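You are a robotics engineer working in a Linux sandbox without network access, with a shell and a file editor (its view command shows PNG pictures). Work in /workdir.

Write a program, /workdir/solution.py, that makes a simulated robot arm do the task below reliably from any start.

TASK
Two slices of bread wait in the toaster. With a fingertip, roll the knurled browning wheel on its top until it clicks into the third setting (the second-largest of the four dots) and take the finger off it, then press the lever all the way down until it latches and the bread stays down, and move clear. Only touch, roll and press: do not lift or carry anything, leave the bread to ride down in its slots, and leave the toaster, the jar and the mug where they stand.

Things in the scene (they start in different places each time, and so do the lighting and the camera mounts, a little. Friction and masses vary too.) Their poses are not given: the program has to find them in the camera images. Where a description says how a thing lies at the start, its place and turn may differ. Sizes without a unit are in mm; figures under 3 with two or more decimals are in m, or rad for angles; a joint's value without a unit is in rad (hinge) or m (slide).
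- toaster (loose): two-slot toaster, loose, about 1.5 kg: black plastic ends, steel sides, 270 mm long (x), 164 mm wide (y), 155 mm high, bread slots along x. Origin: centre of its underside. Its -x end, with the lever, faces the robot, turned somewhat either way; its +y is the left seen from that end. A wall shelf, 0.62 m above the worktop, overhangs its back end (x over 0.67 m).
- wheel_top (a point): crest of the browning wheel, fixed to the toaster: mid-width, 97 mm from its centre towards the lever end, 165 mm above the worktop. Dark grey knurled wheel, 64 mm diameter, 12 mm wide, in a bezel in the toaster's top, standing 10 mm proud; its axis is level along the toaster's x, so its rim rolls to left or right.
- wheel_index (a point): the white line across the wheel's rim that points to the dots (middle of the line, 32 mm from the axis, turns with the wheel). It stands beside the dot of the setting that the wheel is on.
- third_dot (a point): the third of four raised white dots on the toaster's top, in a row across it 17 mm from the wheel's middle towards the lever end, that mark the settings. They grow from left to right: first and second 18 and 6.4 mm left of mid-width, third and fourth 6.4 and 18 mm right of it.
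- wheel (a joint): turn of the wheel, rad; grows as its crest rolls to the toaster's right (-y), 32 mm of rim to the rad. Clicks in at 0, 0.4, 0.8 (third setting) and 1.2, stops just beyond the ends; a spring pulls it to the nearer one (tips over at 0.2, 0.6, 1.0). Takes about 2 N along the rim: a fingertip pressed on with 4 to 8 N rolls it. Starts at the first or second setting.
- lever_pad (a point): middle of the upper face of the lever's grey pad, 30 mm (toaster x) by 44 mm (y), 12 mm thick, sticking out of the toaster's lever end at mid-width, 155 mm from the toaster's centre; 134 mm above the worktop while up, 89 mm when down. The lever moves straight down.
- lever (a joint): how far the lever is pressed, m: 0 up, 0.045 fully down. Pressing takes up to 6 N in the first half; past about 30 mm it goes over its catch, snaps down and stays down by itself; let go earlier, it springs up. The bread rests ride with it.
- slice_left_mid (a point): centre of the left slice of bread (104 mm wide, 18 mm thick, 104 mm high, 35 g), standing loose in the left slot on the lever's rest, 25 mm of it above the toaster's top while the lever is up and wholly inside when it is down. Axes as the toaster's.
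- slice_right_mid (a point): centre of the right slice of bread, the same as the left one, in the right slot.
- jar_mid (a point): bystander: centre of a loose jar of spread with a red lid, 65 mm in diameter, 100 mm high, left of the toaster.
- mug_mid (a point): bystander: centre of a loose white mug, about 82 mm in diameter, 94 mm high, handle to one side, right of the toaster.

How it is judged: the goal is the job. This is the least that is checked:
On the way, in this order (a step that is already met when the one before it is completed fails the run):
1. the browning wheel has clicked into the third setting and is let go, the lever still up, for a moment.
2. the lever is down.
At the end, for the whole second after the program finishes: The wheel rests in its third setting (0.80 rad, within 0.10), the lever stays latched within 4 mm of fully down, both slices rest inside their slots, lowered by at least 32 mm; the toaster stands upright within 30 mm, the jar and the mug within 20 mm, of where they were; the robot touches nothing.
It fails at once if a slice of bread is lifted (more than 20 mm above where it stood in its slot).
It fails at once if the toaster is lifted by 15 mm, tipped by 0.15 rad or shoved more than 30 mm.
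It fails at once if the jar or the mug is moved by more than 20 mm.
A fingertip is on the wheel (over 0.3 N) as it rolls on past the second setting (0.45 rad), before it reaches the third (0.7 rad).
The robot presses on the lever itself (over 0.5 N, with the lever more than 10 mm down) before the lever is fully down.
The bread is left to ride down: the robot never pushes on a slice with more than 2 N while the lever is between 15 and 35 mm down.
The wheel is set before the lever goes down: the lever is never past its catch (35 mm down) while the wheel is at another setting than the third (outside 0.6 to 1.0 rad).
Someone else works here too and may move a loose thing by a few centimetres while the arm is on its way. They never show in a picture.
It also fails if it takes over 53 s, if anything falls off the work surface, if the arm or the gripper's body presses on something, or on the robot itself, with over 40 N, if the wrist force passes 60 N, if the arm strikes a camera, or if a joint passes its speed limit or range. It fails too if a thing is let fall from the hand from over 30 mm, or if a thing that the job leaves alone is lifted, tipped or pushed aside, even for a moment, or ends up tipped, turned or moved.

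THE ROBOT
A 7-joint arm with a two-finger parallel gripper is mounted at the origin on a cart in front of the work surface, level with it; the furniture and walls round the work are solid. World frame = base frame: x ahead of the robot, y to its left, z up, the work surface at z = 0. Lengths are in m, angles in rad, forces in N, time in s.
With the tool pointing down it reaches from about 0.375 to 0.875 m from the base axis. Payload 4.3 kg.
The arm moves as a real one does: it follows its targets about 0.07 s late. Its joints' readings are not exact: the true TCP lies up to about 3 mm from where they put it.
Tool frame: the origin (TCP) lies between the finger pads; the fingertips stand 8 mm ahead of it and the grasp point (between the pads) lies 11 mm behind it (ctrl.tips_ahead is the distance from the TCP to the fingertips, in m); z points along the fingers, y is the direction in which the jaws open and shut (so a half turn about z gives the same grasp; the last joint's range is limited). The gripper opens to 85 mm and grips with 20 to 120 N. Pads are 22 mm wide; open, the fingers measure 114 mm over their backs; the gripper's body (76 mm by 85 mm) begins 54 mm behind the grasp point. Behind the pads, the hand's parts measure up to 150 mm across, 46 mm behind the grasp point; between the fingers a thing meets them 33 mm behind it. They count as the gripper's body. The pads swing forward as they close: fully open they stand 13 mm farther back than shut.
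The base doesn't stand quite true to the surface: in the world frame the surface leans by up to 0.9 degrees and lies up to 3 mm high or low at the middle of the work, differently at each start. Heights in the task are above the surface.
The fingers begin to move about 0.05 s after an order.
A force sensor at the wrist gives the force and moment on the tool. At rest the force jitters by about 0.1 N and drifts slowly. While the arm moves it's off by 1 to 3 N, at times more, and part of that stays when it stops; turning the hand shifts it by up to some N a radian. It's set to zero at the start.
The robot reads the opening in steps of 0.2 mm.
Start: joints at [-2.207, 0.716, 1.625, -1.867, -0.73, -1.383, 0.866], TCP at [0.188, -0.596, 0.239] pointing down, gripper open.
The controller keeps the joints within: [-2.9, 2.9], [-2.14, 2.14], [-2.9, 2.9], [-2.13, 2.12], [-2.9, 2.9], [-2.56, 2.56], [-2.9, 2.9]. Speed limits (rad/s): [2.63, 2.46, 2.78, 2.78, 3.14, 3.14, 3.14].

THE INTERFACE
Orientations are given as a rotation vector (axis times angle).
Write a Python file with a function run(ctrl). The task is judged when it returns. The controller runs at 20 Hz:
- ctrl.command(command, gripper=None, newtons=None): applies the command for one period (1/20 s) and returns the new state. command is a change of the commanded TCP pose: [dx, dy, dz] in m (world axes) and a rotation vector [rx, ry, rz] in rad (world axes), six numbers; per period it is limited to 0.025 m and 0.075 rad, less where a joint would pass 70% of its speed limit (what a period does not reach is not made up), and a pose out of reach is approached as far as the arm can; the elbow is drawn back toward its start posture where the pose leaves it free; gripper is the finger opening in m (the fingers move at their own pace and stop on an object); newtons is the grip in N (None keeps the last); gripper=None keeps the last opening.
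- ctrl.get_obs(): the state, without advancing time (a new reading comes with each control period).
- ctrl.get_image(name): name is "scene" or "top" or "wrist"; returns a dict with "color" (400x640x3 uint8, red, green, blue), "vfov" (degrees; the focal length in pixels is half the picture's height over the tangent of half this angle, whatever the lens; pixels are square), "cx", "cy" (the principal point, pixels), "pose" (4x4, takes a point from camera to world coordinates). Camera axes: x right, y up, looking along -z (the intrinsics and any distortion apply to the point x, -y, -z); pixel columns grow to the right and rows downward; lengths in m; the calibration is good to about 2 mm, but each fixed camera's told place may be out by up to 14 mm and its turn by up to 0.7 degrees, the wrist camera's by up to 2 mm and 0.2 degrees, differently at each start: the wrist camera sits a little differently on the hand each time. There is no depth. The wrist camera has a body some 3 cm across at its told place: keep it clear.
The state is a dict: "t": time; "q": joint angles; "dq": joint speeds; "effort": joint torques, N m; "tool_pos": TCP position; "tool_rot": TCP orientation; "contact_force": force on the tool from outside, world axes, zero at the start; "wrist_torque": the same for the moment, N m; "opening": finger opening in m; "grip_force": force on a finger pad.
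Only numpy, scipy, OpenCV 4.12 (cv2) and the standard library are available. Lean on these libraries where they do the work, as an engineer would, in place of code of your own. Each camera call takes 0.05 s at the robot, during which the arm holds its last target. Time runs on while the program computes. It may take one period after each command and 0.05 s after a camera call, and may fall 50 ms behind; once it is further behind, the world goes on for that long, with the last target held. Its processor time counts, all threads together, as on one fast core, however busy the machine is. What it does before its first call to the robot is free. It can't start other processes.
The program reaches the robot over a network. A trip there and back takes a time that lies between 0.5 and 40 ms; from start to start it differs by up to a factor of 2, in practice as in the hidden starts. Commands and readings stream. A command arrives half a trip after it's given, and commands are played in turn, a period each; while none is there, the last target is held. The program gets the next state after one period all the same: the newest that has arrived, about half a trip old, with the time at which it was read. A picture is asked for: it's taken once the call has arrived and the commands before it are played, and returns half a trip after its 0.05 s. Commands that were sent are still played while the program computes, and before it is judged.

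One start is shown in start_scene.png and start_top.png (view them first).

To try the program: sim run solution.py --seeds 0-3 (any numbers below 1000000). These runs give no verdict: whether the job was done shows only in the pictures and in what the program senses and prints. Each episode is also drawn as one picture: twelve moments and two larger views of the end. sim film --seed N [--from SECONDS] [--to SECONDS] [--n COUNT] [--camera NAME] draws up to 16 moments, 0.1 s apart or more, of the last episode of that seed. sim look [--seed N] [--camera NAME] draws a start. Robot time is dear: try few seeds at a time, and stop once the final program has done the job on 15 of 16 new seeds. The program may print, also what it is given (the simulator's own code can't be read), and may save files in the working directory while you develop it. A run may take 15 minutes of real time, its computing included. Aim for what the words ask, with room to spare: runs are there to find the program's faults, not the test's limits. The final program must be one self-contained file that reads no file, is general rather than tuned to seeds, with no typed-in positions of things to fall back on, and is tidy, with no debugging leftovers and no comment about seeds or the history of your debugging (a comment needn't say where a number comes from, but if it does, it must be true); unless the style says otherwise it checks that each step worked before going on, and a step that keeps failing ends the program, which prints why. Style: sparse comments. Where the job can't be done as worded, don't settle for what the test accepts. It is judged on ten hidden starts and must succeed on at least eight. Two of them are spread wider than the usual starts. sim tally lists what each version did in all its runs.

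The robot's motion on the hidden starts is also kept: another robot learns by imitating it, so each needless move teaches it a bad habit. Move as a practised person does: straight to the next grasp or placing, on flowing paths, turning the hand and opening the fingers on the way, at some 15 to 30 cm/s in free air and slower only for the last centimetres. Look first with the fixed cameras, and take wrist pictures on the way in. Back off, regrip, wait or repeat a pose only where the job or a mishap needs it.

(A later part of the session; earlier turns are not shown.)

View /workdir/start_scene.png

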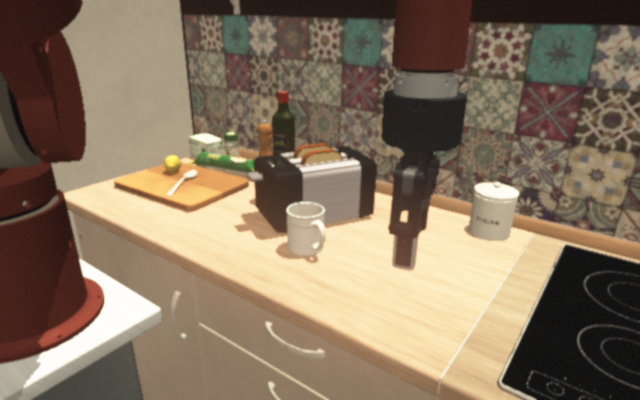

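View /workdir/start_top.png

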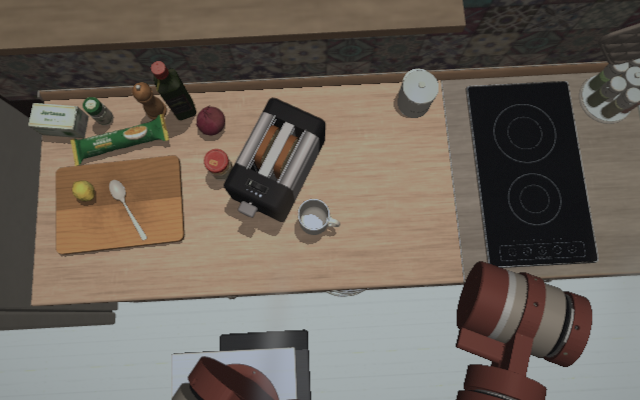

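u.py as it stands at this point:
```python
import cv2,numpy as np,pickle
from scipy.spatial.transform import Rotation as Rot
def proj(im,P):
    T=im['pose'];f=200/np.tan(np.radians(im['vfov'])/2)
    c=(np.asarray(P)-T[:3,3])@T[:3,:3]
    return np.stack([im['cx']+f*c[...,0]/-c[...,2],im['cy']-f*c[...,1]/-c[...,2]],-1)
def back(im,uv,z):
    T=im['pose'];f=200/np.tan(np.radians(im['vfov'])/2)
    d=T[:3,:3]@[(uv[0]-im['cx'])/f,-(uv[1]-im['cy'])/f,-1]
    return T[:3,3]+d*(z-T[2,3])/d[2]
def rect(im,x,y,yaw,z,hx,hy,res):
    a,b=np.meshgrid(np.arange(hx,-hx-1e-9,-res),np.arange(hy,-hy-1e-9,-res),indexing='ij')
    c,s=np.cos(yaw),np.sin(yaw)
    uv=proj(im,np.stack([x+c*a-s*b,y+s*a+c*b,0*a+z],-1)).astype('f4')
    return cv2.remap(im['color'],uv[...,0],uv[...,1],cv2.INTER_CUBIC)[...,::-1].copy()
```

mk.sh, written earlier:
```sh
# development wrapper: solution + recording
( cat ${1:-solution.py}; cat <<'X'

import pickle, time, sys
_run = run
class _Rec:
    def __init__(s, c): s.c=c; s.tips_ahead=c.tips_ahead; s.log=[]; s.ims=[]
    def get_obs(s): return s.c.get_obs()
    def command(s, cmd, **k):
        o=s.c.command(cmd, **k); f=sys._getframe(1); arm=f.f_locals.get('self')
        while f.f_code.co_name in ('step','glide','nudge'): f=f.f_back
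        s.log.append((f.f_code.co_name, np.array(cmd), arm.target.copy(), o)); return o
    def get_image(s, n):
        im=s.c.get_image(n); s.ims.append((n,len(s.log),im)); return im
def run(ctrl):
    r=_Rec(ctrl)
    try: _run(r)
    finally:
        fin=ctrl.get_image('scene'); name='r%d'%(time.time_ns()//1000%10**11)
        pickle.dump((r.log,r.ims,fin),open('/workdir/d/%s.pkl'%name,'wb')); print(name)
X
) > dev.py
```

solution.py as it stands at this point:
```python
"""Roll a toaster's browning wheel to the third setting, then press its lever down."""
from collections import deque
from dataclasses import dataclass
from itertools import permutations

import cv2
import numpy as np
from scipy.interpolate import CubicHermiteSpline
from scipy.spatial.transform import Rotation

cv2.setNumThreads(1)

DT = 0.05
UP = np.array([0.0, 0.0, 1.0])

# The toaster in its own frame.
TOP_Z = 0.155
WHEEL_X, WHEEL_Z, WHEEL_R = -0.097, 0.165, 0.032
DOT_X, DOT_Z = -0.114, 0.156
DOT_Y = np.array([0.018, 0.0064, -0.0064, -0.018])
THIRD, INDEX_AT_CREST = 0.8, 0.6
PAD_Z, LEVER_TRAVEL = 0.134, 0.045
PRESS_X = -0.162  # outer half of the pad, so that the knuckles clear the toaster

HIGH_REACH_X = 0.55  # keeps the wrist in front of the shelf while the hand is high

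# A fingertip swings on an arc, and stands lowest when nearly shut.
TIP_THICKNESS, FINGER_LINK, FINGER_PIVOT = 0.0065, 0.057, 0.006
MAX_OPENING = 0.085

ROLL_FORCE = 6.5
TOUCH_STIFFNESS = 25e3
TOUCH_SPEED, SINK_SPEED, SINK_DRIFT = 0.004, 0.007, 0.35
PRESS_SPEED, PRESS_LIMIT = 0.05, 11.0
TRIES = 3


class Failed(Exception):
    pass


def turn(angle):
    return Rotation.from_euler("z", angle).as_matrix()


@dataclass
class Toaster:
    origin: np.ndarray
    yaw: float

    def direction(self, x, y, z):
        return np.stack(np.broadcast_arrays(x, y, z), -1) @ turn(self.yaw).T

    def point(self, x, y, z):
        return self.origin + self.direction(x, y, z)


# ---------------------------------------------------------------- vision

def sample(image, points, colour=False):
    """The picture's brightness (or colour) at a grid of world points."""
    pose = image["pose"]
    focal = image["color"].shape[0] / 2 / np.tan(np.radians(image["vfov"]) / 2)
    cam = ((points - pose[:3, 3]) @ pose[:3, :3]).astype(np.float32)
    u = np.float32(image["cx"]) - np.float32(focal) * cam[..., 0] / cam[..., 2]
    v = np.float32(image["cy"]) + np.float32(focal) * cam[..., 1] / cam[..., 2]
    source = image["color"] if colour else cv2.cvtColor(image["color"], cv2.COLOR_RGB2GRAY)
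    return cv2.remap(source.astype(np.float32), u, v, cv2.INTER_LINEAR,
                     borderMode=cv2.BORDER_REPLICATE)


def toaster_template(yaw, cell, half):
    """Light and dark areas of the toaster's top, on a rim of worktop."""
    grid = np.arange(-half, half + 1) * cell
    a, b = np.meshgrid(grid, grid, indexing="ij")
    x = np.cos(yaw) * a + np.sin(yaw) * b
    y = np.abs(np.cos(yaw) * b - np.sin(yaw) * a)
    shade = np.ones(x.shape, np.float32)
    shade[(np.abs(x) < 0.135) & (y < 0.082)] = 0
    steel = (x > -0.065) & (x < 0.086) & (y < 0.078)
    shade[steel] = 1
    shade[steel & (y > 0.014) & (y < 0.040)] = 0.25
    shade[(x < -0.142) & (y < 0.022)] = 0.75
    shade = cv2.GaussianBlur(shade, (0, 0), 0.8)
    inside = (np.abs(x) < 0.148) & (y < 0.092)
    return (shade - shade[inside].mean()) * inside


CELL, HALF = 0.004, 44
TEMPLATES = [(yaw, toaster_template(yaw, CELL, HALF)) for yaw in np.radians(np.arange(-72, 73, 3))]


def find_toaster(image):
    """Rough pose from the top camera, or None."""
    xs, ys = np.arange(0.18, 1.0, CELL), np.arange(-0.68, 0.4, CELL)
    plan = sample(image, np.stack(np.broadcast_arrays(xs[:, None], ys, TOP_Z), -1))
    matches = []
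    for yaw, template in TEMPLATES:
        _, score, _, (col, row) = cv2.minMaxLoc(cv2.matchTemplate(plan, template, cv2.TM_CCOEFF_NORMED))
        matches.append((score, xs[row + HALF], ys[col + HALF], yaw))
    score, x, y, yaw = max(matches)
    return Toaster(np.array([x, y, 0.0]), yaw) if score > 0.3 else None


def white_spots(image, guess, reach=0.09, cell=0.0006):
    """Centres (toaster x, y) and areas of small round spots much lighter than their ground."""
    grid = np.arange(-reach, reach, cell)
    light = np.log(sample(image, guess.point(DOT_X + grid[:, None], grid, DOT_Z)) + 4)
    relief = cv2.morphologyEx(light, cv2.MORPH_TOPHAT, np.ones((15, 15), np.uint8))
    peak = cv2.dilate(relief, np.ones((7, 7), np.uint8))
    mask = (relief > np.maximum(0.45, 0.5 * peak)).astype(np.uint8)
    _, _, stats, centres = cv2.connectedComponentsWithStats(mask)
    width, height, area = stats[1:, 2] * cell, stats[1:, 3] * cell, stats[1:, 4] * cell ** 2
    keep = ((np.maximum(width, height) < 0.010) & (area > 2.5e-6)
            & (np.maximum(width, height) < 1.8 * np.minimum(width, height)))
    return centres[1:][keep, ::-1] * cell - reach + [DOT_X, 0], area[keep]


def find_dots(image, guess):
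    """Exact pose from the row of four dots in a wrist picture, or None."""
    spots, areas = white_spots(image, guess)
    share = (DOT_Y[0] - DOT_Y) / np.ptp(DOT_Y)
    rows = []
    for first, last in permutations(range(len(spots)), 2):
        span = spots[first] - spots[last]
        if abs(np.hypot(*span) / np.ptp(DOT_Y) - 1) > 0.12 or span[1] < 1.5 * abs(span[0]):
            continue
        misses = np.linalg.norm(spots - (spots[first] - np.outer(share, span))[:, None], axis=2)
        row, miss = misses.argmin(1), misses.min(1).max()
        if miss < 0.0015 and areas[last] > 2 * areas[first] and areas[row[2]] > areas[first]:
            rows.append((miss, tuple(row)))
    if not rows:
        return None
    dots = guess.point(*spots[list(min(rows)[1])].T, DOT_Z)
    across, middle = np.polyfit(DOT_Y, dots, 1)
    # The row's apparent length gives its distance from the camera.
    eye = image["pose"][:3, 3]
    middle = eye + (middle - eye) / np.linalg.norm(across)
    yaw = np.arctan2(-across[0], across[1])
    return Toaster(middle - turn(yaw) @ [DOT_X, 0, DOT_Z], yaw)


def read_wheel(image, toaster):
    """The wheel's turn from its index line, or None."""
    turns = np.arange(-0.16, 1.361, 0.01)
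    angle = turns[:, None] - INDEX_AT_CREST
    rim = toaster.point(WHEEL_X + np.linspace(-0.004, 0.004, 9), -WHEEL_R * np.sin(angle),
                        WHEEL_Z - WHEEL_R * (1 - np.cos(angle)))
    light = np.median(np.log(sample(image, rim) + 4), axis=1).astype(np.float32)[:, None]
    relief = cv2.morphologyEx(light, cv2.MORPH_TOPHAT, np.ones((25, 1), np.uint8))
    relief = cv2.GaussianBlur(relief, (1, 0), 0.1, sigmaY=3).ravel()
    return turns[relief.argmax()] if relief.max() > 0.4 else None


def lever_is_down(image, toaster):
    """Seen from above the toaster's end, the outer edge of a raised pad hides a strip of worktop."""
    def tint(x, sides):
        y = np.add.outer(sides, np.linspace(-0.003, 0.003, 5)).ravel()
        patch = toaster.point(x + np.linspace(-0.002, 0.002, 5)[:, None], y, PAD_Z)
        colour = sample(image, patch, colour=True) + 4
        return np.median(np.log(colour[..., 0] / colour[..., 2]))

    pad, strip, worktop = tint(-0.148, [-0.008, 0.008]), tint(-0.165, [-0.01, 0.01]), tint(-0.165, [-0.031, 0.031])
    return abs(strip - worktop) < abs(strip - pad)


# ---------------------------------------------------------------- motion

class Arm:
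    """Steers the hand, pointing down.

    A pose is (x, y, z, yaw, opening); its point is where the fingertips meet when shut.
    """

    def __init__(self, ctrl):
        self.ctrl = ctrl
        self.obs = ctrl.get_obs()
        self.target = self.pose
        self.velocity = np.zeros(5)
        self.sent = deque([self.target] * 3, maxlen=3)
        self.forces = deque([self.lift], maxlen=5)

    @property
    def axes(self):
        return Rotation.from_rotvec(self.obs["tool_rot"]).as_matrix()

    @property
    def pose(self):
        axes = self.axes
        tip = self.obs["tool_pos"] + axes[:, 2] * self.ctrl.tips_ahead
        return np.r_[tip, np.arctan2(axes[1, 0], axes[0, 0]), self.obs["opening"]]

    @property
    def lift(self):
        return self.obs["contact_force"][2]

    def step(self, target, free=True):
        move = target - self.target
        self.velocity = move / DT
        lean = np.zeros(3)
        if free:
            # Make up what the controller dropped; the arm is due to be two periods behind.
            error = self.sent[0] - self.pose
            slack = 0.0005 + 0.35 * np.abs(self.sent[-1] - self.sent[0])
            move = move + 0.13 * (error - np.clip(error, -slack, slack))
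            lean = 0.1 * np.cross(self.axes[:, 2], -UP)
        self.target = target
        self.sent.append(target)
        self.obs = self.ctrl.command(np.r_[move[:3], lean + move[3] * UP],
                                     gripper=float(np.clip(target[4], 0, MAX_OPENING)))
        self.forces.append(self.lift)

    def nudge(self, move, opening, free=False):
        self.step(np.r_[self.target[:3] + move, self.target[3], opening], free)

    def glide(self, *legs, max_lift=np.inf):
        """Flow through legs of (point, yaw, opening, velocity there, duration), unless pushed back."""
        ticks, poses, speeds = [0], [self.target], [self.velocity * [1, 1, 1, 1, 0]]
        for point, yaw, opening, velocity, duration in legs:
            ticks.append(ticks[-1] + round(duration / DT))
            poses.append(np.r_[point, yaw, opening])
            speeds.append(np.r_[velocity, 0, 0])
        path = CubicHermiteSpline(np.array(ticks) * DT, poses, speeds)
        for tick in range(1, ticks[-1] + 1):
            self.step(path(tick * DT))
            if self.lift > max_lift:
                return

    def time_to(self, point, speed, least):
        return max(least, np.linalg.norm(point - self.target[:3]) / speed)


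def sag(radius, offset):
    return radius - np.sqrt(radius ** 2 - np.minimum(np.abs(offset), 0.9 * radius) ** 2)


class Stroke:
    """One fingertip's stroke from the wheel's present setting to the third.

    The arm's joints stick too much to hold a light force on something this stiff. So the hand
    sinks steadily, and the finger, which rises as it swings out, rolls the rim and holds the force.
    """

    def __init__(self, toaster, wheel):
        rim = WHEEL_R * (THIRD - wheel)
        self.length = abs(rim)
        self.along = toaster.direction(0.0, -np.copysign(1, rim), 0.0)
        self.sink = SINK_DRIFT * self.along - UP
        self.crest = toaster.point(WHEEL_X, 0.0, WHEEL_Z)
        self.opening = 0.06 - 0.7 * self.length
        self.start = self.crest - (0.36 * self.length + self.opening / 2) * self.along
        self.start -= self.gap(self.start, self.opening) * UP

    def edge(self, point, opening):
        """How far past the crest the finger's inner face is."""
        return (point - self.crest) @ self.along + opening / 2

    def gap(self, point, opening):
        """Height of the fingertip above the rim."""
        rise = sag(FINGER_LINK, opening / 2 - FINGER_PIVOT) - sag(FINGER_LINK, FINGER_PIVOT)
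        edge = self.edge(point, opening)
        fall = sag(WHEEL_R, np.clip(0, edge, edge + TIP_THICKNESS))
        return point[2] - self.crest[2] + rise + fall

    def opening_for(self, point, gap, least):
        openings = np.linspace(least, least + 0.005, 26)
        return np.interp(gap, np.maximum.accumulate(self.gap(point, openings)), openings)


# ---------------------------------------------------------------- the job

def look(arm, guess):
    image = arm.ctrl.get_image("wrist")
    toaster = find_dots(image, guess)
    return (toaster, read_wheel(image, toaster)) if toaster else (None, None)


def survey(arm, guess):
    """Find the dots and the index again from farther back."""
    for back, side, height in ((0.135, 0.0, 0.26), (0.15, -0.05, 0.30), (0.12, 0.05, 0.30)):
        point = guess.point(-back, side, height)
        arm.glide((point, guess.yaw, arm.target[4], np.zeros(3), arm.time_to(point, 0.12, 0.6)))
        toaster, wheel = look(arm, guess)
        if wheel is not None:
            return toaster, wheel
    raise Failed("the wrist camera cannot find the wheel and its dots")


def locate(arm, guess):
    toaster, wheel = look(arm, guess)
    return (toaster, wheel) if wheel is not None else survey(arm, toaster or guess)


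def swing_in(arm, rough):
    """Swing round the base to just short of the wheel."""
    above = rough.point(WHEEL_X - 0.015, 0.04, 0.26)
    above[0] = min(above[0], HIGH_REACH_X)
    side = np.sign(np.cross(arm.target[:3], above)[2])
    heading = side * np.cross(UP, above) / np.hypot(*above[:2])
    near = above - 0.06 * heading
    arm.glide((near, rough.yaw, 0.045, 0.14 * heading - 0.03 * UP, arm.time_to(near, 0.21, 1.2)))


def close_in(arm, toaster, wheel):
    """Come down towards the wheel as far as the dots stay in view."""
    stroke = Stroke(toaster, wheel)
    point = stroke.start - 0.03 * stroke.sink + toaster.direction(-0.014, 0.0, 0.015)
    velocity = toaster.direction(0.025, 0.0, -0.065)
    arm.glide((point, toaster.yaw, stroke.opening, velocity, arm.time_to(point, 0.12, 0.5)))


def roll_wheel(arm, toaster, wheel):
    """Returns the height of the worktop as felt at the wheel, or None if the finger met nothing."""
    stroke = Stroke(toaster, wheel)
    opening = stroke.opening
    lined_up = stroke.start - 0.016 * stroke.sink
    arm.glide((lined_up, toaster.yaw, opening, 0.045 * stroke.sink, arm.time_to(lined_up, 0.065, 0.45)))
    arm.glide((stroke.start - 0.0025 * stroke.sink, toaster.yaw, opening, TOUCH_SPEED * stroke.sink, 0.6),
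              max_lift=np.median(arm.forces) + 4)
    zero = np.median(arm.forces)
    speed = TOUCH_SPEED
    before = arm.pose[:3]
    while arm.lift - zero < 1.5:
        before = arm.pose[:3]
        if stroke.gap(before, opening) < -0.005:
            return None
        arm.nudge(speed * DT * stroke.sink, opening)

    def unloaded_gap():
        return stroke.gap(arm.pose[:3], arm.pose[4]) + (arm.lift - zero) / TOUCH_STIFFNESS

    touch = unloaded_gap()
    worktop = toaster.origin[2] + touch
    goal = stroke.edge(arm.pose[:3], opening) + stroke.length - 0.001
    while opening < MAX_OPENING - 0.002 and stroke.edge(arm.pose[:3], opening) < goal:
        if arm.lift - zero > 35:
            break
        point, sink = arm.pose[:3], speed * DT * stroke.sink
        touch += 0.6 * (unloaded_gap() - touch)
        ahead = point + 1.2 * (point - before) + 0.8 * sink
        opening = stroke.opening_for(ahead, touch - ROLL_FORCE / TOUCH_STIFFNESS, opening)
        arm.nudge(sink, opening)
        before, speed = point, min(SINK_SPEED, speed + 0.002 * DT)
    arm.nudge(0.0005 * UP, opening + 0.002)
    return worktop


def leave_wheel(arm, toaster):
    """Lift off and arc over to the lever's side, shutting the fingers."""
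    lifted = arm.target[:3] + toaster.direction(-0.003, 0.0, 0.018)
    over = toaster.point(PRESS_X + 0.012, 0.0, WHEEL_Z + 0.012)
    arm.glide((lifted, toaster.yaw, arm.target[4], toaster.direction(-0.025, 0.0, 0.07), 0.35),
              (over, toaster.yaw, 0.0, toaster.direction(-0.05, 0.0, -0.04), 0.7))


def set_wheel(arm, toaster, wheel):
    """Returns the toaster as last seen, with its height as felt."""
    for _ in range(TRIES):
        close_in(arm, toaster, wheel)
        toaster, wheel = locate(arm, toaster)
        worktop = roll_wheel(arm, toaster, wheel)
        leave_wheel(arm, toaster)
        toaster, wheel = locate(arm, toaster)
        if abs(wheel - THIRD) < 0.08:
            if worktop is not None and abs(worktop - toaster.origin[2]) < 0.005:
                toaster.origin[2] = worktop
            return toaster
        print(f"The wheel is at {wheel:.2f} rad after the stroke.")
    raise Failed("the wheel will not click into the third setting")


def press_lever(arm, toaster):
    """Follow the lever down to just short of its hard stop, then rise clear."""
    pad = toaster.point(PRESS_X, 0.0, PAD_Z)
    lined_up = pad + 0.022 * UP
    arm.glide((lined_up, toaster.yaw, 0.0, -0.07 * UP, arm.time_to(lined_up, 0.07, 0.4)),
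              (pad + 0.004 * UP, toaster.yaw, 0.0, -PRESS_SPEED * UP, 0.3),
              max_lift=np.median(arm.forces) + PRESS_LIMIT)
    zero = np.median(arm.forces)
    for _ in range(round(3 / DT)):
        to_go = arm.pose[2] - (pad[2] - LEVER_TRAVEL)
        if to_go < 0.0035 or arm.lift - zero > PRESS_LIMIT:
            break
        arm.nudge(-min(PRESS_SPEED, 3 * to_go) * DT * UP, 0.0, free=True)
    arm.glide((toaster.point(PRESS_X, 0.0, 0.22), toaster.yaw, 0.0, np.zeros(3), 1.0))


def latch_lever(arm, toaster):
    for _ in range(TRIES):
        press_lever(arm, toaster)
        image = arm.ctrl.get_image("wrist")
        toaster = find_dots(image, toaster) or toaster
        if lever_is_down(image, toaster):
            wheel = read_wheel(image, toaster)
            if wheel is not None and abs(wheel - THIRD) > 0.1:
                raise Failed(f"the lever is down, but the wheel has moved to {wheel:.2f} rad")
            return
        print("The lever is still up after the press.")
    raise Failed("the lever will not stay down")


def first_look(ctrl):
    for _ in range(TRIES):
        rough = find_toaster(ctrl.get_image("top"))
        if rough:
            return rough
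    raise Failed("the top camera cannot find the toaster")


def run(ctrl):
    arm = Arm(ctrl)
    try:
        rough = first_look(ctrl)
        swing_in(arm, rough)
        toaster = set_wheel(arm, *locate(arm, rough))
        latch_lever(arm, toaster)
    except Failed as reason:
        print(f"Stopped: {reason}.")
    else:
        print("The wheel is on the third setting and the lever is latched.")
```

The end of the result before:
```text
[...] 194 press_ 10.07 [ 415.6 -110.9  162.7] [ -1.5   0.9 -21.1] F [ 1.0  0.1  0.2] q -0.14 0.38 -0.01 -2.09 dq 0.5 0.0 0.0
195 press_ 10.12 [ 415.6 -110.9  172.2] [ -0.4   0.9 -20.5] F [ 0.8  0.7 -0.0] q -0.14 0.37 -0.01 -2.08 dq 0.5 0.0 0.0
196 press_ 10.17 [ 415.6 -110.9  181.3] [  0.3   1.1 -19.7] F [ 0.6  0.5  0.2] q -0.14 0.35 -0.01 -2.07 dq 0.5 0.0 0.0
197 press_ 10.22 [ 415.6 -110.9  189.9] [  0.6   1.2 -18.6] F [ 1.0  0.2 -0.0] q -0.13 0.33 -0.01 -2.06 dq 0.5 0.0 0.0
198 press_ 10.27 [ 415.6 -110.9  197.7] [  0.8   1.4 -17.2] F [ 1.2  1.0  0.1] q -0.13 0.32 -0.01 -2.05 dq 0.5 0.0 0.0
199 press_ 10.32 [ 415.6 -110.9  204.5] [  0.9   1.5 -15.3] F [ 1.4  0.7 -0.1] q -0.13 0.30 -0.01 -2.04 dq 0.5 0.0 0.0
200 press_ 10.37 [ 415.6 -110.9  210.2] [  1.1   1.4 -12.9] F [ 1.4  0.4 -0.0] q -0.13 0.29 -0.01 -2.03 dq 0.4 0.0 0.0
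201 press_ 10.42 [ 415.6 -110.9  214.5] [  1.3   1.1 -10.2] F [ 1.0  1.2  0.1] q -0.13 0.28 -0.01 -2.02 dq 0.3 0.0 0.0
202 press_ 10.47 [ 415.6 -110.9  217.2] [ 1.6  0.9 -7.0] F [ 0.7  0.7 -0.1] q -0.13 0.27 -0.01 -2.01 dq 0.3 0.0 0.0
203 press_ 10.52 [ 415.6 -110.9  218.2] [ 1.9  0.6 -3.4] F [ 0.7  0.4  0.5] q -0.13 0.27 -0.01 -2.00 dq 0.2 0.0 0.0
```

```bash
cd /workdir; sed -i 's/^ROLL_FORCE = 6.5/ROLL_FORCE = 6.0/; s/1.2 \* (point - before) + 0.8 \* sink/1.2 * (point - before) + 1.1 * sink/; s/((0.135, 0.0, 0.26), (0.15, -0.05, 0.30), (0.12, 0.05, 0.30))/((0.145, 0.0, 0.27), (0.17, -0.05, 0.31), (0.14, 0.05, 0.31))/; s/to_go < 0.0035/to_go < 0.004/' solution.py; sh mk.sh; sim run dev.py --seeds 10-17 > o.txt; grep -v drawn o.txt | grep -v printed; python3 rep.py o.txt
```

View /workdir/d/m.png

```text
seed 10: ran (12.41 s)
  peaks (forces smoothed over 0.04 s; joint_speed as a share of its limit): {'wrist_N': 17.5, 'joint_speed': 0.39}
    The wheel is on the third setting and the lever is latched.
    r17948375226
seed 11: ran (12.4 s)
  peaks (forces smoothed over 0.04 s; joint_speed as a share of its limit): {'wrist_N': 12.85, 'joint_speed': 0.66}
    The wheel is on the third setting and the lever is latched.
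    r17951816444
seed 12: ran (12.32 s)
  peaks (forces smoothed over 0.04 s; joint_speed as a share of its limit): {'wrist_N': 13.93, 'joint_speed': 0.42}
    The wheel is on the third setting and the lever is latched.
    r17948367755
seed 13: ran (13.9 s)
  peaks (forces smoothed over 0.04 s; joint_speed as a share of its limit): {'wrist_N': 10.55, 'joint_speed': 0.57}
    The wheel is on the third setting and the lever is latched.
    r17951323806
seed 14: ran (12.55 s)
  peaks (forces smoothed over 0.04 s; joint_speed as a share of its limit): {'wrist_N': 10.19, 'joint_speed': 0.82}
    The wheel is on the third setting and the lever is latched.
    r17961834366
seed 15: ran (13.54 s)
  peaks (forces smoothed over 0.04 s; joint_speed as a share of its limit): {'wrist_N': 18.38, 'joint_speed': 0.45}
    The wheel is on the third setting and the lever is latched.
    r17966610105
seed 16: ran (11.48 s)
  peaks (forces smoothed over 0.04 s; joint_speed as a share of its limit): {'wrist_N': 10.29, 'joint_speed': 0.83}
    The wheel is on the third setting and the lever is latched.
    r17965237014
seed 17: ran (12.6 s)
  peaks (forces smoothed over 0.04 s; joint_speed as a share of its limit): {'wrist_N': 11.9, 'joint_speed': 0.7}
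    The wheel is on the third setting and the lever is latched.
    r17965175108
8 run
seed 10 r17948375226 rough [ 543.4 -256.5] -0.42
    45 swing_in (array([ 549.9, -257.1,  163.9]), -0.429, 0.0)
    59 close_in (array([ 550.7, -257.6,  163.3]), -0.433, 0.0)
    157 leave_wheel (array([ 550.9, -256.9,  164.3]), -0.43, 0.8)
    211 press_lever (array([ 550.4, -256.4,  163.8]), -0.431, 0.8)
    touch@ 32 F [ 6  9 10  7 10 12 13 15 17 14 11 12 12  8  8  9  8  8  9  9  8  9  9  9  9  9 10  9  9  9  9  9  9  8  9  9  8  9  9  9  9  9  9  9 10] [ 6  0  0  0  0 -1 -1] op 83
    press x -162.6 -161.1 y 2.2 zmin 91.3 F [ 0 -1  0  0  0  0  0  5  4  5  6  5  6  5  4  3  2  1  0  0  0  0  0  0  0  0  0 -1 -1] q3 0.91
seed 11 r17951816444 rough [ 449.6 -136. ] -0.47
    49 swing_in None
    61 survey (array([ 468.8, -133.4,  159.6]), -0.47, 0.4)
    78 close_in (array([ 471. , -134.1,  158.6]), -0.467, 0.4)
    155 leave_wheel (array([ 469. , -133.7,  158.2]), -0.467, 0.8)
    209 press_lever (array([ 469.8, -133.8,  159.1]), -0.473, 0.8)
    touch@ 31 F [ 2 11 15  9  5  6  9  9  8  6  7  7  8  7  7  7  7  7  9  9  8  7  8  9  8] [ 5  0  0  0  0 -1 -1] op 74
    press x -164.8 -162.0 y 1.4 zmin 91.6 F [0 1 1 0 0 0 4 3 4 5 6 6 6 5 5 3 2 1 0 0 0 0 0 0 0 0 0 0] q3 -0.06
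seed 12 r17948367755 rough [529.4 -97.2] -0.37
    56 swing_in (array([ 530.9, -106. ,  165.5]), -0.345, 0.4)
    68 close_in (array([ 531.5, -106.1,  165.2]), -0.347, 0.4)
    156 leave_wheel (array([ 530.8, -105.7,  164.5]), -0.35, 0.8)
    210 press_lever (array([ 530.5, -105.5,  164.4]), -0.347, 0.8)
    touch@ 43 F [ 8 14  9  1  5  8  8  6  5  5  5  6  6  6  6  6  6  7  7  6  6  6  7  7] [1 0 0 0 0 0 0] op 73
    press x -164.0 -160.3 y 2.9 zmin 91.3 F [0 0 0 0 0 0 3 3 4 5 6 6 6 6 4 4 3 1 0 1 0 0 0 0 0 0 0 0] q3 0.33
seed 13 r17951323806 rough [573.6 -76. ] -0.47
    59 swing_in (array([559.8, -86.7, 164.6]), -0.47, -0.01)
    71 close_in (array([561. , -86.9, 165.8]), -0.469, 0.0)
    188 leave_wheel (array([560. , -86.2, 164.5]), -0.469, 0.8)
    242 press_lever (array([559.9, -86. , 165.8]), -0.469, 0.8)
    touch@ 45 F [ 5  9  7  6  9 10  8  7  8  7  6  5  5  4  4  5  4  4  5  5  5  6  6  6  6  6  6  6  6  6  5  5  5  5  5  4  5  5  5  4  5  5  5  5  6  6  6  6  6  6  6] [ 1  0  0  0 -1  0 -1] op 83
    press x -163.4 -160.8 y 2.9 zmin 90.1 F [ 0  0  1  0  0  1  2  4  5  5  5  6  6  6  4  3  2  1  0  0  1  0  0  0  0  0  0 -1] q3 0.55
seed 14 r17961834366 rough [ 443.4 -171.5] 0.42
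    43 swing_in (array([ 447.7, -184.5,  162.7]), 0.427, -0.01)
    55 close_in (array([ 448.4, -184.9,  162.8]), 0.43, 0.0)
    161 leave_wheel (array([ 447.7, -184.9,  162.3]), 0.428, 0.8)
    216 press_lever (array([ 447.5, -184.8,  163. ]), 0.426, 0.8)
    touch@ 36 F [3 7 7 7 9 9 9 8 6 6 5 5 4 5 5 5 4 5 5 6 6 5 6 6 6 6 6 5 6 5 5 5 5 5 5 5 4 5 5 5 5 5 5 6 6 6 6 6 6] [ 0  0  0  0  0 -1 -1] op 83
    press x -162.1 -160.3 y 1.4 zmin 90.5 F [ 0  0  0  0  0 -1  4  3  4  5  5  6  6  5  5  3  3  1  0  0 -1  0  0  0  0  0  0  0 -1] q3 0.07
seed 15 r17966610105 rough [ 539.5 -185.9] -0.1
    49 swing_in None
    61 survey (array([ 543.9, -189.1,  164.2]), -0.103, 0.0)
    75 close_in (array([ 545.4, -188.8,  161.3]), -0.1, 0.0)
    179 leave_wheel (array([ 543.6, -188.1,  162.1]), -0.095, 0.81)
    233 press_lever (array([ 543.9, -188.4,  163.4]), -0.104, 0.81)
    touch@ 39 F [ 3  6  8  9 11 12 13 15 16 14 10  9  8  7  7  7  7  8  8  8  9  9  9  9 10 10  9  9  9  9  9  9  9  9  9  9  9 10 10 10 11 10 11 12] [ 4  1  0  0  0  0 -1] op 84
    press x -164.1 -161.0 y 2.3 zmin 89.6 F [0 0 0 0 1 0 1 4 5 5 6 6 6 5 4 3 2 1 0 0 0 0 0 0 0 0 0 0] q3 0.60
seed 16 r17965237014 rough [ 415.1 -253.1] 0.05
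    36 swing_in (array([ 425.9, -238.2,  168.3]), 0.037, 0.39)
    52 close_in (array([ 427. , -238.6,  167.9]), 0.034, 0.4)
    140 leave_wheel (array([ 426.2, -238.4,  167.5]), 0.035, 0.8)
    194 press_lever (array([ 425.8, -238.3,  166.7]), 0.036, 0.8)
    touch@ 42 F [3 9 1 1 9 9 4 4 7 6 5 5 6 6 6 5 5 6 6 6 6 6 6 6 6] [ 0  0  0  0  0 -1 -1] op 72
    press x -162.0 -159.9 y 2.6 zmin 91.2 F [ 0  0  0  0  0  0  3  4  4  5  6  6  6  5  4  4  2  1  0  0  0  0  0  0  0  0  0 -1] q3 0.02
seed 17 r17965175108 rough [ 439.5 -294.1] 0.1
    34 swing_in (array([ 457.4, -303.5,  165.6]), 0.124, 0.0)
    48 close_in (array([ 457.9, -303.7,  165.1]), 0.127, 0.01)
    162 leave_wheel (array([ 457.3, -303.5,  164.9]), 0.124, 0.8)
    216 press_lever (array([ 457. , -303.8,  164.5]), 0.128, 0.81)
    touch@ 44 F [ 4  9  9  9 10 11 10  8  7  7  6  6  6  5  6  5  6  6  6  6  7  7  7  7  7  7  7  7  7  7  6  6  6  6  6  6  6  6  6  6  6  7  6  6  7  7  8  8  8] [ 2  0  0  0 -1 -1  0] op 83
    press x -162.2 -159.6 y 2.3 zmin 90.2 F [ 0  0  0  0  0  0  0  2  4  5  6  6  6  5  5  4  3  1  1  0  0  0  0  0  0  0  0 -1] q3 0.51
```

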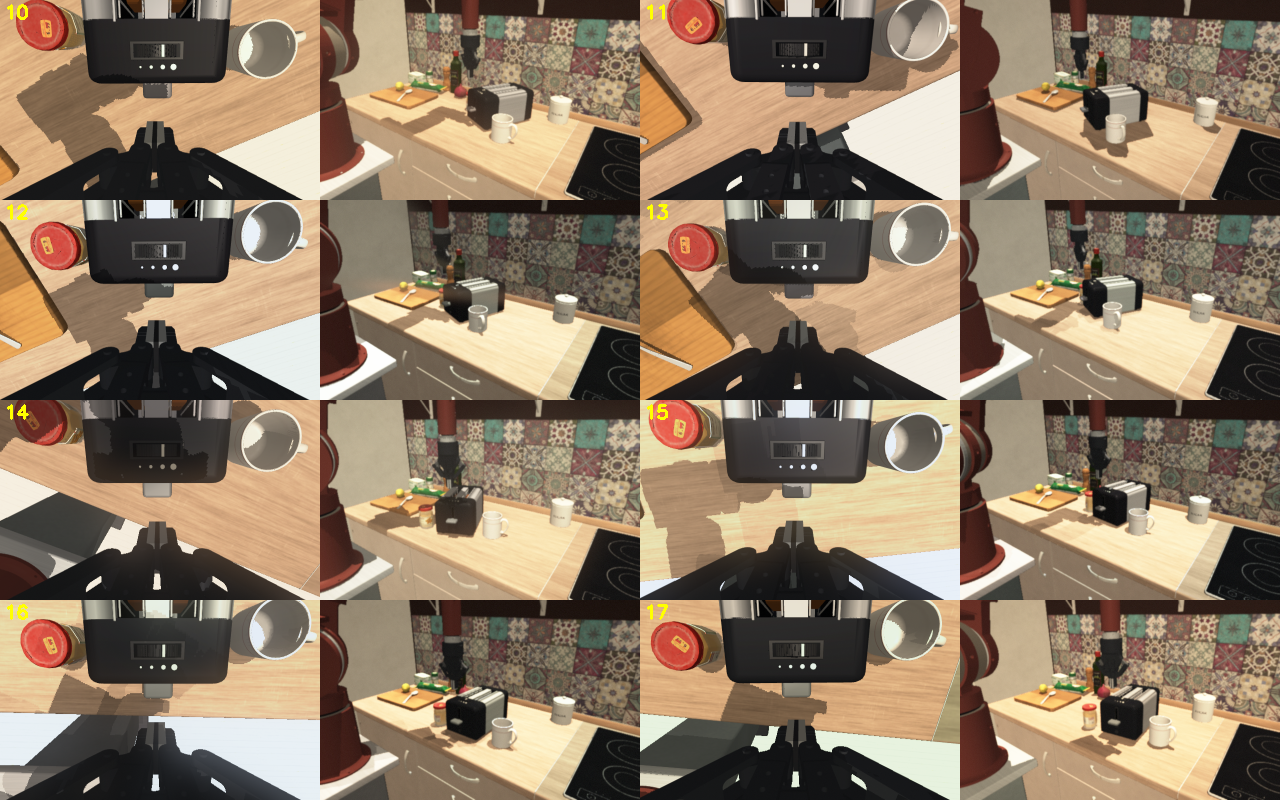

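```bash
cd /workdir; python3 - <<'E'
from solution import *
import pickle
from u import rect
R=[]
for n in ('r17951816444','r17966610105'):
    log,ims,fin=pickle.load(open('d/%s.pkl'%n,'rb'));g=find_toaster(ims[0][2]);im=ims[1][2];T=find_dots(ims[2][2],g)
    s,a=white_spots(im,g);print(np.c_[s*1e3,a*1e6].round(1))
    p=T.point(DOT_X,0,0)
    R.append(np.hstack([im['color'][...,::-1],cv2.resize(rect(im,p[0],p[1],T.yaw,.156,.025,.04,.000125),(640,400))]))
cv2.imwrite('d/m.png',np.vstack(R))
E
```

View /workdir/d/m.png

```text
[[-203.1    4.8    4.3]
 [-202.6   26.1    4.7]
 [-193.9  -77.9    4.7]
 [-187.7   88.6    3.6]
 [-182.3  -78.4   14.8]
 [-179.7   59.7   20.5]
 [-174.7   38.1   47.5]
 [-168.5  -61.     6.5]
 [-143.6  -88.8   11.2]
 [-138.1  -87.9   32. ]
 [ -96.1   -6.5   54. ]
 [ -96.1    5.1   33.5]
 [ -96.1   17.4   22. ]
 [ -53.1   86.3    7.2]
 [ -25.9  -11.4    5. ]]
[[-107.8   -7.3   36. ]
 [-108.1    5.3   23.4]
 [-108.    17.    14. ]
 [ -79.6  -81.3    7.2]
 [ -72.6   76.6   20.2]
 [ -60.4  -44.3    7.9]
 [ -60.8   41.7   10.4]
 [ -56.7   34.8    2.5]
 [ -48.1   88.3    3.2]]
```

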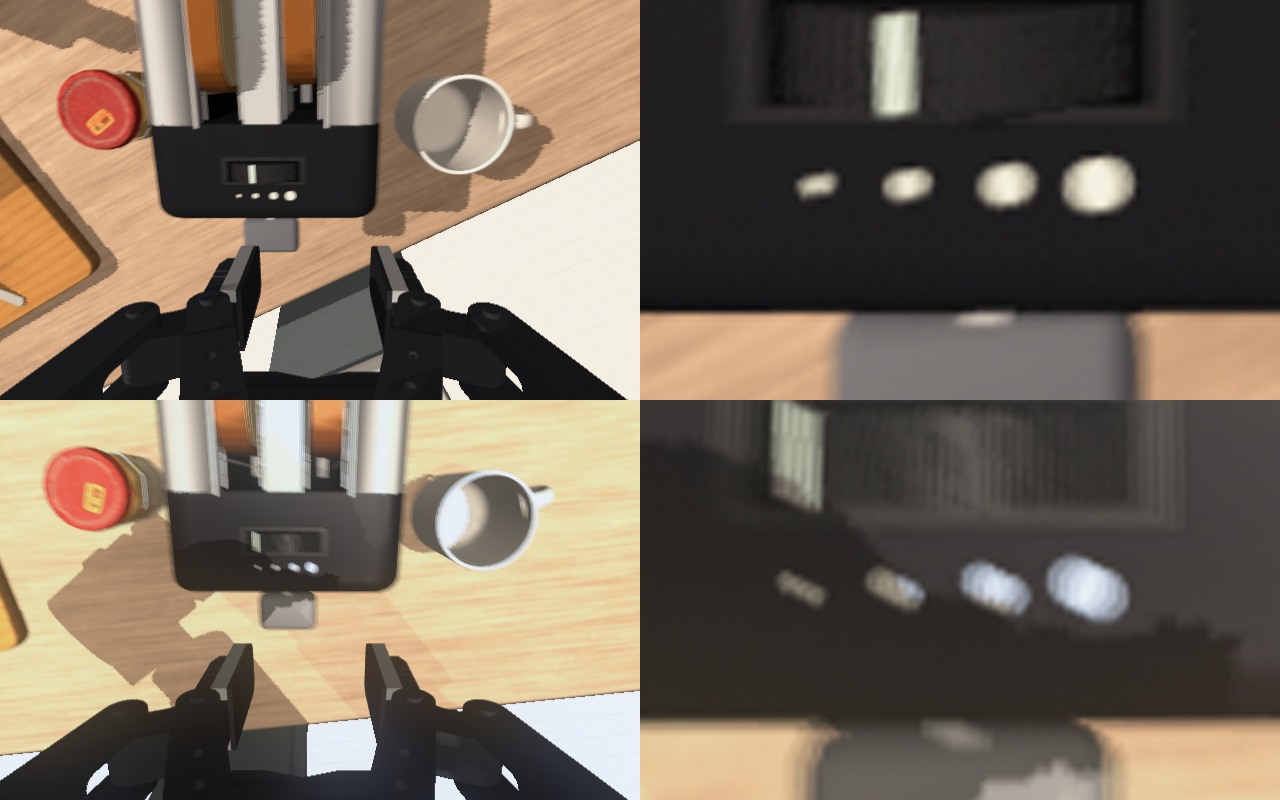

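```bash
cd /workdir; python3 - <<'E'
s=open('solution.py').read()
def rep(a,b):
    global s
    assert s.count(a)==1,a
    s=s.replace(a,b)
rep('np.ones((15, 15), np.uint8)','np.ones((19, 19), np.uint8)')
rep('''    keep = ((np.maximum(width, height) < 0.010) & (area > 2.5e-6)
            & (np.maximum(width, height) < 1.8 * np.minimum(width, height)))''','''    keep = (np.maximum(width, height) < 0.014) & (area > 2.5e-6)''')
rep('small round spots','small spots')
rep('areas[last] > 2 * areas[first] and areas[row[2]] > areas[first]','np.all(areas[row[2:]] > 1.3 * areas[row[:2]])')
rep('0.14 * heading - 0.03 * UP','0.12 * heading - 0.03 * UP')
rep('near = above - 0.06 * heading','near = above - 0.055 * heading')
rep('(0.36 * self.length','(0.33 * self.length')
rep('''    """Seen from above the toaster's end, the outer edge of a raised pad hides a strip of worktop."""''','''    """Whether the strip of ground that a raised pad would hide is in view; None if they look alike."""''')
rep('''    pad, strip, worktop = tint(-0.148, [-0.008, 0.008]), tint(-0.165, [-0.01, 0.01]), tint(-0.165, [-0.031, 0.031])
    return abs(strip - worktop) < abs(strip - pad)
''','''    pad, strip = tint(-0.148, [-0.008, 0.008]), tint(-0.165, [-0.01, 0.01])
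    ground = tint(-0.165, [-0.031]), tint(-0.165, [0.031])
    if min(abs(side - pad) for side in ground) < 0.2:
        return None
    return bool(abs(strip - np.mean(ground)) < abs(strip - pad))
''')
rep('''    """Follow the lever down to just short of its hard stop, then rise clear."""''','''    """Follow the lever to just short of its hard stop and rise clear; returns whether it snapped down."""''')
rep('''    zero = np.median(arm.forces)
    for _ in range(round(3 / DT)):
        to_go = arm.pose[2] - (pad[2] - LEVER_TRAVEL)
        if to_go < 0.004 or arm.lift - zero > PRESS_LIMIT:
            break
        arm.nudge(-min(PRESS_SPEED, 3 * to_go) * DT * UP, 0.0, free=True)
    arm.glide((toaster.point(PRESS_X, 0.0, 0.22), toaster.yaw, 0.0, np.zeros(3), 1.0))
''','''    zero = np.median(arm.forces)
    peak, snapped = 0.0, False
    for _ in range(round(3 / DT)):
        to_go = arm.pose[2] - (pad[2] - LEVER_TRAVEL)
        push = arm.lift - zero
        peak = max(peak, push)
        snapped |= to_go < 0.012 and push < peak - 3
        if to_go < 0.004 or push > PRESS_LIMIT:
            break
        arm.nudge(-min(PRESS_SPEED, 3 * to_go) * DT * UP, 0.0, free=True)
    arm.glide((toaster.point(PRESS_X, 0.0, 0.22), toaster.yaw, 0.0, np.zeros(3), 1.0))
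    return snapped
''')
rep('''        press_lever(arm, toaster)
''','''        snapped = press_lever(arm, toaster)
''')
rep('''        if lever_is_down(image, toaster):
''','''        seen_down = lever_is_down(image, toaster)
        if snapped if seen_down is None else seen_down:
''')
open('solution.py','w').write(s)
E
cat > t2.py <<'E'
from solution import *
import pickle,glob,time
rng=np.random.default_rng(0);tot=miss=bad=0;tm=0
for f in sorted(glob.glob('d/r*.pkl')):
    log,ims,fin=pickle.load(open(f,'rb'));g=find_toaster(ims[0][2])
    if log[-1][0]!='press_lever':continue
    ref=find_dots(ims[-1][2],g);out=[]
    for nm,k,im in ims[1:]:
        T0=find_dots(im,g);w0=T0 and read_wheel(im,T0);out.append(None if w0 is None else round(float(w0),2))
        for i in range(12):
            gg=Toaster(g.origin+np.r_[rng.uniform(-.04,.04,2),0],g.yaw+rng.uniform(-.2,.2))
            c=im['color'].astype('f4');K=np.zeros((7,7),'f4');a=rng.uniform(0,3.14);L=rng.uniform(0,2)
            cv2.line(K,(round(3-L*np.cos(a)),round(3-L*np.sin(a))),(round(3+L*np.cos(a)),round(3+L*np.sin(a))),1);c=cv2.filter2D(c,-1,K/K.sum())
            c=np.clip(c*rng.uniform(.5,1.3)+rng.uniform(0,20)+rng.normal(0,2,c.shape),0,255).astype('u1');j=dict(im,color=c)
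            t=time.process_time();T=find_dots(j,gg);w=T and read_wheel(j,T);tm=max(tm,time.process_time()-t);tot+=1
            if w is None: miss+=1
            elif np.linalg.norm(T.point(WHEEL_X,0,WHEEL_Z)-ref.point(WHEEL_X,0,WHEEL_Z))>.007 or abs(w-w0)>.08: bad+=1;print('  bad',f,k,(T.point(WHEEL_X,0,WHEEL_Z)-ref.point(WHEEL_X,0,WHEEL_Z)).round(4),w,w0)
    print(f,out,lever_is_down(ims[-1][2],ref),lever_is_down(ims[1][2],find_dots(ims[1][2],g)))
print(tot,miss,bad,tm)
E
python3 t2.py
```

```text
d/r17725956803.pkl [-0.01, 0.0, 0.8, 0.81] True False
d/r17889440782.pkl [0.4, 0.4, 0.81, 0.81] True False
d/r17890478537.pkl [0.4, 0.4, 0.81, 0.8] True False
d/r17891965780.pkl [0.0, 0.01, 0.81, 0.8] True None
d/r17893728430.pkl [0.4, 0.4, 0.8, 0.8] True False
d/r17948367755.pkl [0.4, 0.4, 0.8, 0.8] True False
d/r17948375226.pkl [0.0, 0.0, 0.8, 0.8] True False
  bad d/r17951323806.pkl 188 [-0.001   0.0011 -0.0069] 0.8200000000000008 0.8000000000000008
d/r17951323806.pkl [-0.01, 0.0, 0.8, 0.8] True None
d/r17951816444.pkl [0.39, 0.4, 0.4, 0.8, 0.8] True False
d/r17961834366.pkl [-0.01, 0.0, 0.8, 0.8] True False
d/r17965175108.pkl [0.0, 0.01, 0.81, 0.81] True False
d/r17965237014.pkl [0.39, 0.4, 0.8, 0.8] True False
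Traceback (most recent call last):
  File "/workdir/t2.py", line 17, in <module>
    elif np.linalg.norm(T.point(WHEEL_X,0,WHEEL_Z)-ref.point(WHEEL_X,0,WHEEL_Z))>.007 or abs(w-w0)>.08: bad+=1;print('  bad',f,k,(T.point(WHEEL_X,0,WHEEL_Z)-ref.point(WHEEL_X,0,WHEEL_Z)).round(4),w,w0)
                                                                                             ~^~~
TypeError: unsupported operand type(s) for -: 'float' and 'NoneType'
```

```bash
cd /workdir; python3 - <<'E'
from solution import *
import pickle
np.set_printoptions(precision=2,suppress=True,linewidth=170)
log,ims,fin=pickle.load(open('d/r17966610105.pkl','rb'));g=find_toaster(ims[0][2])
for nm,k,im in ims[1:]:
    T=find_dots(im,g);print(k,T,T and read_wheel(im,T))
im=ims[1][2];s,a=white_spots(im,g);print(np.c_[s*1e3,a*1e6].round(1))
T=find_dots(im,g) or find_dots(ims[2][2],g)
turns = np.arange(-0.16, 1.361, 0.01);angle = turns[:, None] - INDEX_AT_CREST
rim = T.point(WHEEL_X + np.linspace(-0.004, 0.004, 9), -WHEEL_R * np.sin(angle),WHEEL_Z - WHEEL_R * (1 - np.cos(angle)))
print(np.median(np.log(sample(im, rim) + 4), axis=1))
E
```

```text
49 Toaster(origin=array([ 0.64, -0.2 , -0.  ]), yaw=np.float64(-0.10105757006984979)) None
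61 Toaster(origin=array([ 0.64, -0.2 , -0.  ]), yaw=np.float64(-0.1028389530004469)) 1.3877787807814457e-16
75 Toaster(origin=array([ 0.64, -0.2 , -0.  ]), yaw=np.float64(-0.0996402156352247)) 1.3877787807814457e-16
179 Toaster(origin=array([ 0.64, -0.2 , -0.  ]), yaw=np.float64(-0.09982173585409847)) 0.8100000000000008
233 Toaster(origin=array([ 0.64, -0.2 , -0.  ]), yaw=np.float64(-0.10113101633818272)) 0.8100000000000008
[[-200.4  -78.4   47.9]
 [-191.5  -74.7   10.8]
 [-177.5  -88.8   17.6]
 [-125.7   -2.1    5. ]
 [-107.9  -18.9   58.3]
 [-107.8   -7.3   36. ]
 [-108.1    5.3   23.4]
 [-108.    17.    14. ]
 [ -90.9   17.6   73.8]
 [ -82.1  -81.7   26.6]
 [ -72.5   76.7   31. ]
 [ -60.4  -44.3    7.9]
 [ -60.8   41.7   10.4]
 [ -56.7   34.8    2.5]
 [ -44.2  -25.6   96.5]
 [ -48.1   88.3    3.2]
 [ -41.6   27.2   16.2]]
[4.19 4.41 4.62 4.75 4.81 4.9  4.93 5.   5.05 5.1  5.13 5.14 5.11 5.13 5.11 5.13 5.15 5.13 5.12 5.12 5.11 5.14 5.16 5.09 5.01 4.93 4.9  4.87 4.66 4.39 4.08 4.01 4.
 4.   4.   4.   4.   4.   4.02 4.03 4.02 4.01 4.02 4.02 4.01 4.01 4.01 4.   4.01 4.02 4.03 4.03 4.02 4.03 4.04 4.05 4.05 4.05 4.07 4.09 4.09 4.1  4.13 4.15 4.19 4.21
 4.2  4.22 4.25 4.3  4.26 4.25 4.26 4.28 4.24 4.25 4.32 4.4  4.34 4.33 4.39 4.43 4.41 4.4  4.45 4.48 4.47 4.49 4.51 4.52 4.53 4.52 4.47 4.45 4.49 4.48 4.4  4.37 4.39
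 4.39 4.31 4.25 4.29 4.29 4.26 4.21 4.26 4.32 4.25 4.2  4.21 4.23 4.18 4.09 4.1  4.13 4.11 4.06 4.05 4.09 4.1  4.02 3.97 4.03 4.07 4.05 4.01 4.02 4.05 4.07 4.03 4.01
 4.01 4.02 4.03 4.04 4.04 4.03 4.01 4.01 4.01 4.01 4.   3.99 4.   4.   4.01 4.   3.99 3.99 4.   4.02 4.02]
```

```bash
cd /workdir; python3 - <<'E'
s=open('solution.py').read()
a=s.index('    light = np.median(np.log(sample(image, rim)');b=s.index('    return turns[relief')
s=s[:a]+'''    light = np.median(np.log(sample(image, rim) + 4), axis=1)
    relief = gaussian_filter1d(white_tophat(light, 41, mode="constant", cval=np.median(light)), 4)
'''+s[b:]
s=s.replace('from scipy.spatial','from scipy.ndimage import gaussian_filter1d, white_tophat\nfrom scipy.spatial')
s=s.replace('''        if snapped if seen_down is None else seen_down:
''','''        if seen_down or (seen_down is None and snapped):
''')
open('solution.py','w').write(s)
E
python3 t2.py
# fault injection: a bad rough pose, a toaster that is not where it was last seen, a short press
cp solution.py e2.py; cat >> e2.py <<'E'
_ft, _rw, _pl = find_toaster, roll_wheel, press_lever
_n = {'r': 0, 'p': 0}
def find_toaster(im):
    t = _ft(im); t.origin = t.origin + [0.045, 0.02, 0]; t.yaw += 0.15; return t
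def roll_wheel(arm, t, w):
    _n['r'] += 1
    if _n['r'] == 1: t = Toaster(t.point(0.03, 0.0, 0), t.yaw)
    return _rw(arm, t, w)
def press_lever(arm, t):
    _n['p'] += 1
    if _n['p'] == 1: t = Toaster(t.point(0, 0, 0.024), t.yaw)
    r = _pl(arm, t); print('snapped', r); return r
E
sed 's/\[0.045, 0.02, 0\]/[-0.03, -0.04, 0]/; s/t.point(0.03, 0.0, 0), t.yaw)/t.origin, t.yaw); w -= 0.4 if w > 0.2 else -0.4/; s/t.point(0, 0, 0.024)/t.origin/' e2.py > e3.py
sh mk.sh e2.py; sim run dev.py --seeds 20 > o.txt; sh mk.sh e3.py; sim run dev.py --seeds 11 >> o.txt; cat o.txt; python3 rep.py o.txt
```

```text
d/r17725956803.pkl [-0.01, 0.0, 0.8, 0.81] True False
d/r17889440782.pkl [0.4, 0.4, 0.81, 0.81] True False
d/r17890478537.pkl [0.4, 0.4, 0.81, 0.8] True False
d/r17891965780.pkl [0.0, 0.01, 0.81, 0.8] True None
d/r17893728430.pkl [0.4, 0.4, 0.8, 0.8] True False
d/r17948367755.pkl [0.4, 0.4, 0.79, 0.79] True False
d/r17948375226.pkl [0.0, 0.01, 0.8, 0.8] True False
  bad d/r17951323806.pkl 188 [-0.001   0.0011 -0.0069] 0.8200000000000008 0.8000000000000008
d/r17951323806.pkl [-0.01, 0.0, 0.8, 0.8] True None
d/r17951816444.pkl [0.39, 0.4, 0.4, 0.8, 0.8] True False
d/r17961834366.pkl [-0.01, 0.01, 0.8, 0.8] True False
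d/r17965175108.pkl [0.01, 0.01, 0.81, 0.81] True False
d/r17965237014.pkl [0.39, 0.4, 0.8, 0.8] True False
d/r17966610105.pkl [0.0, 0.01, 0.01, 0.81, 0.81] True None
648 2 1 0.03025281199999963
seed 20: ran (22.05 s)
  peaks (forces smoothed over 0.04 s; joint_speed as a share of its limit): {'wrist_N': 15.48, 'joint_speed': 0.8}
  printed:
    The wheel is at 0.00 rad after the stroke.
    snapped False
    The lever is still up after the press.
    snapped True
    The wheel is on the third setting and the lever is latched.
    r18122555964
seed 20 drawn, picture: /workdir/pics/film_23_20.png
1 run
seed 11: ran (17.24 s)
  peaks (forces smoothed over 0.04 s; joint_speed as a share of its limit): {'wrist_N': 14.36, 'joint_speed': 0.78}
  printed:
    The wheel is at 1.19 rad after the stroke.
    snapped True
    The wheel is on the third setting and the lever is latched.
    r18142099915
seed 11 drawn, picture: /workdir/pics/film_24_11.png
1 run
seed 20 r18122555964 rough [ 547.1 -193.1] 0.05
    50 swing_in (array([ 547.1, -182.7,  164.5]), 0.06, 0.0)
    63 close_in (array([ 548.6, -182.6,  165.3]), 0.059, 0.0)
    153 leave_wheel (array([ 547.5, -182. ,  164.2]), 0.064, 0.0)
    164 close_in (array([ 548.5, -182.4,  165.3]), 0.059, 0.01)
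    271 leave_wheel (array([ 547.7, -182. ,  164.5]), 0.062, 0.8)
    326 press_lever (array([ 547.1, -182.3,  164. ]), 0.066, 0.8)
    398 press_lever (array([ 547. , -182.2,  163.6]), 0.064, 0.8)
    touch@ 107 F [ 3  7  8  7  9 11 10 12 14 14  9  6  8  8  6  6  7  8  7  8  8  9  8  9  9  8  8  9  8  8  8  7  7  7  7  7  6  7  7  7  7  7  8  8  8  8  9  9] [0 0 0 0 0 0 0] op 82
    press x -166.6 -160.6 y 3.9 zmin 91.4 F [ 1  1  0 -1  0  0  0  0  0  0  0  0  0  0  1  1  0  4  4  5  5  5  5  5  5  4  4  4  3  3  2  0 -1  0  1  0  0  0  0  0  0  0  0  1  0  0  0  0  0  0  0  1  1  0  1  0  1  0  1  0  0  0  0  0  0  0
  0  0  1  0  1  0  0  0  0  0  0  0  0  6  2  4  5  5  6  6  5  5  3  2  1  0  1  0  0  0  0  0  0  0 -1] q3 0.60
seed 11 r18142099915 rough [ 449.6 -136. ] -0.47
    43 swing_in (array([ 468.7, -132.1,  159.3]), -0.468, 0.39)
    68 close_in (array([ 471. , -134. ,  159.3]), -0.47, 0.4)
    161 leave_wheel (array([ 469.1, -133.8,  158.8]), -0.471, 1.19)
    171 close_in (array([ 470. , -135.4,  159.7]), -0.475, 1.19)
    249 leave_wheel (array([ 469.2, -133.5,  158.4]), -0.471, 0.8)
    304 press_lever (array([ 469.7, -133.9,  159.4]), -0.476, 0.79)
    touch@ 25 F [ 3  7 11 10 12 13 13 13 11 10  9  8  8 10  9  6  6  8  9  8  8  8  9  9  8  9  9  8  8  8  8  8  7  7  7  7  7  7  7  8  8  8  8  8  9  9  8  0  0  0  1  0  0  0  0  0 -1  0  0  0  0  0  0  1  0  0
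  0  0  0  0  0  0  0  0  0  0  0  0  0  0  0  8 13 12  0  4 11 14 11  3  5  8  6  5  5  6  6  5  6  6  6  6  6  6] [ 5  0  0  0  0  0 -1] op 72
    press x -163.4 -162.6 y 1.2 zmin 90.9 F [0 0 0 0 0 0 0 4 4 5 6 6 6 6 5 4 3 2 1 0 0 0 0 0 0 0 0 0 0] q3 -0.07
```

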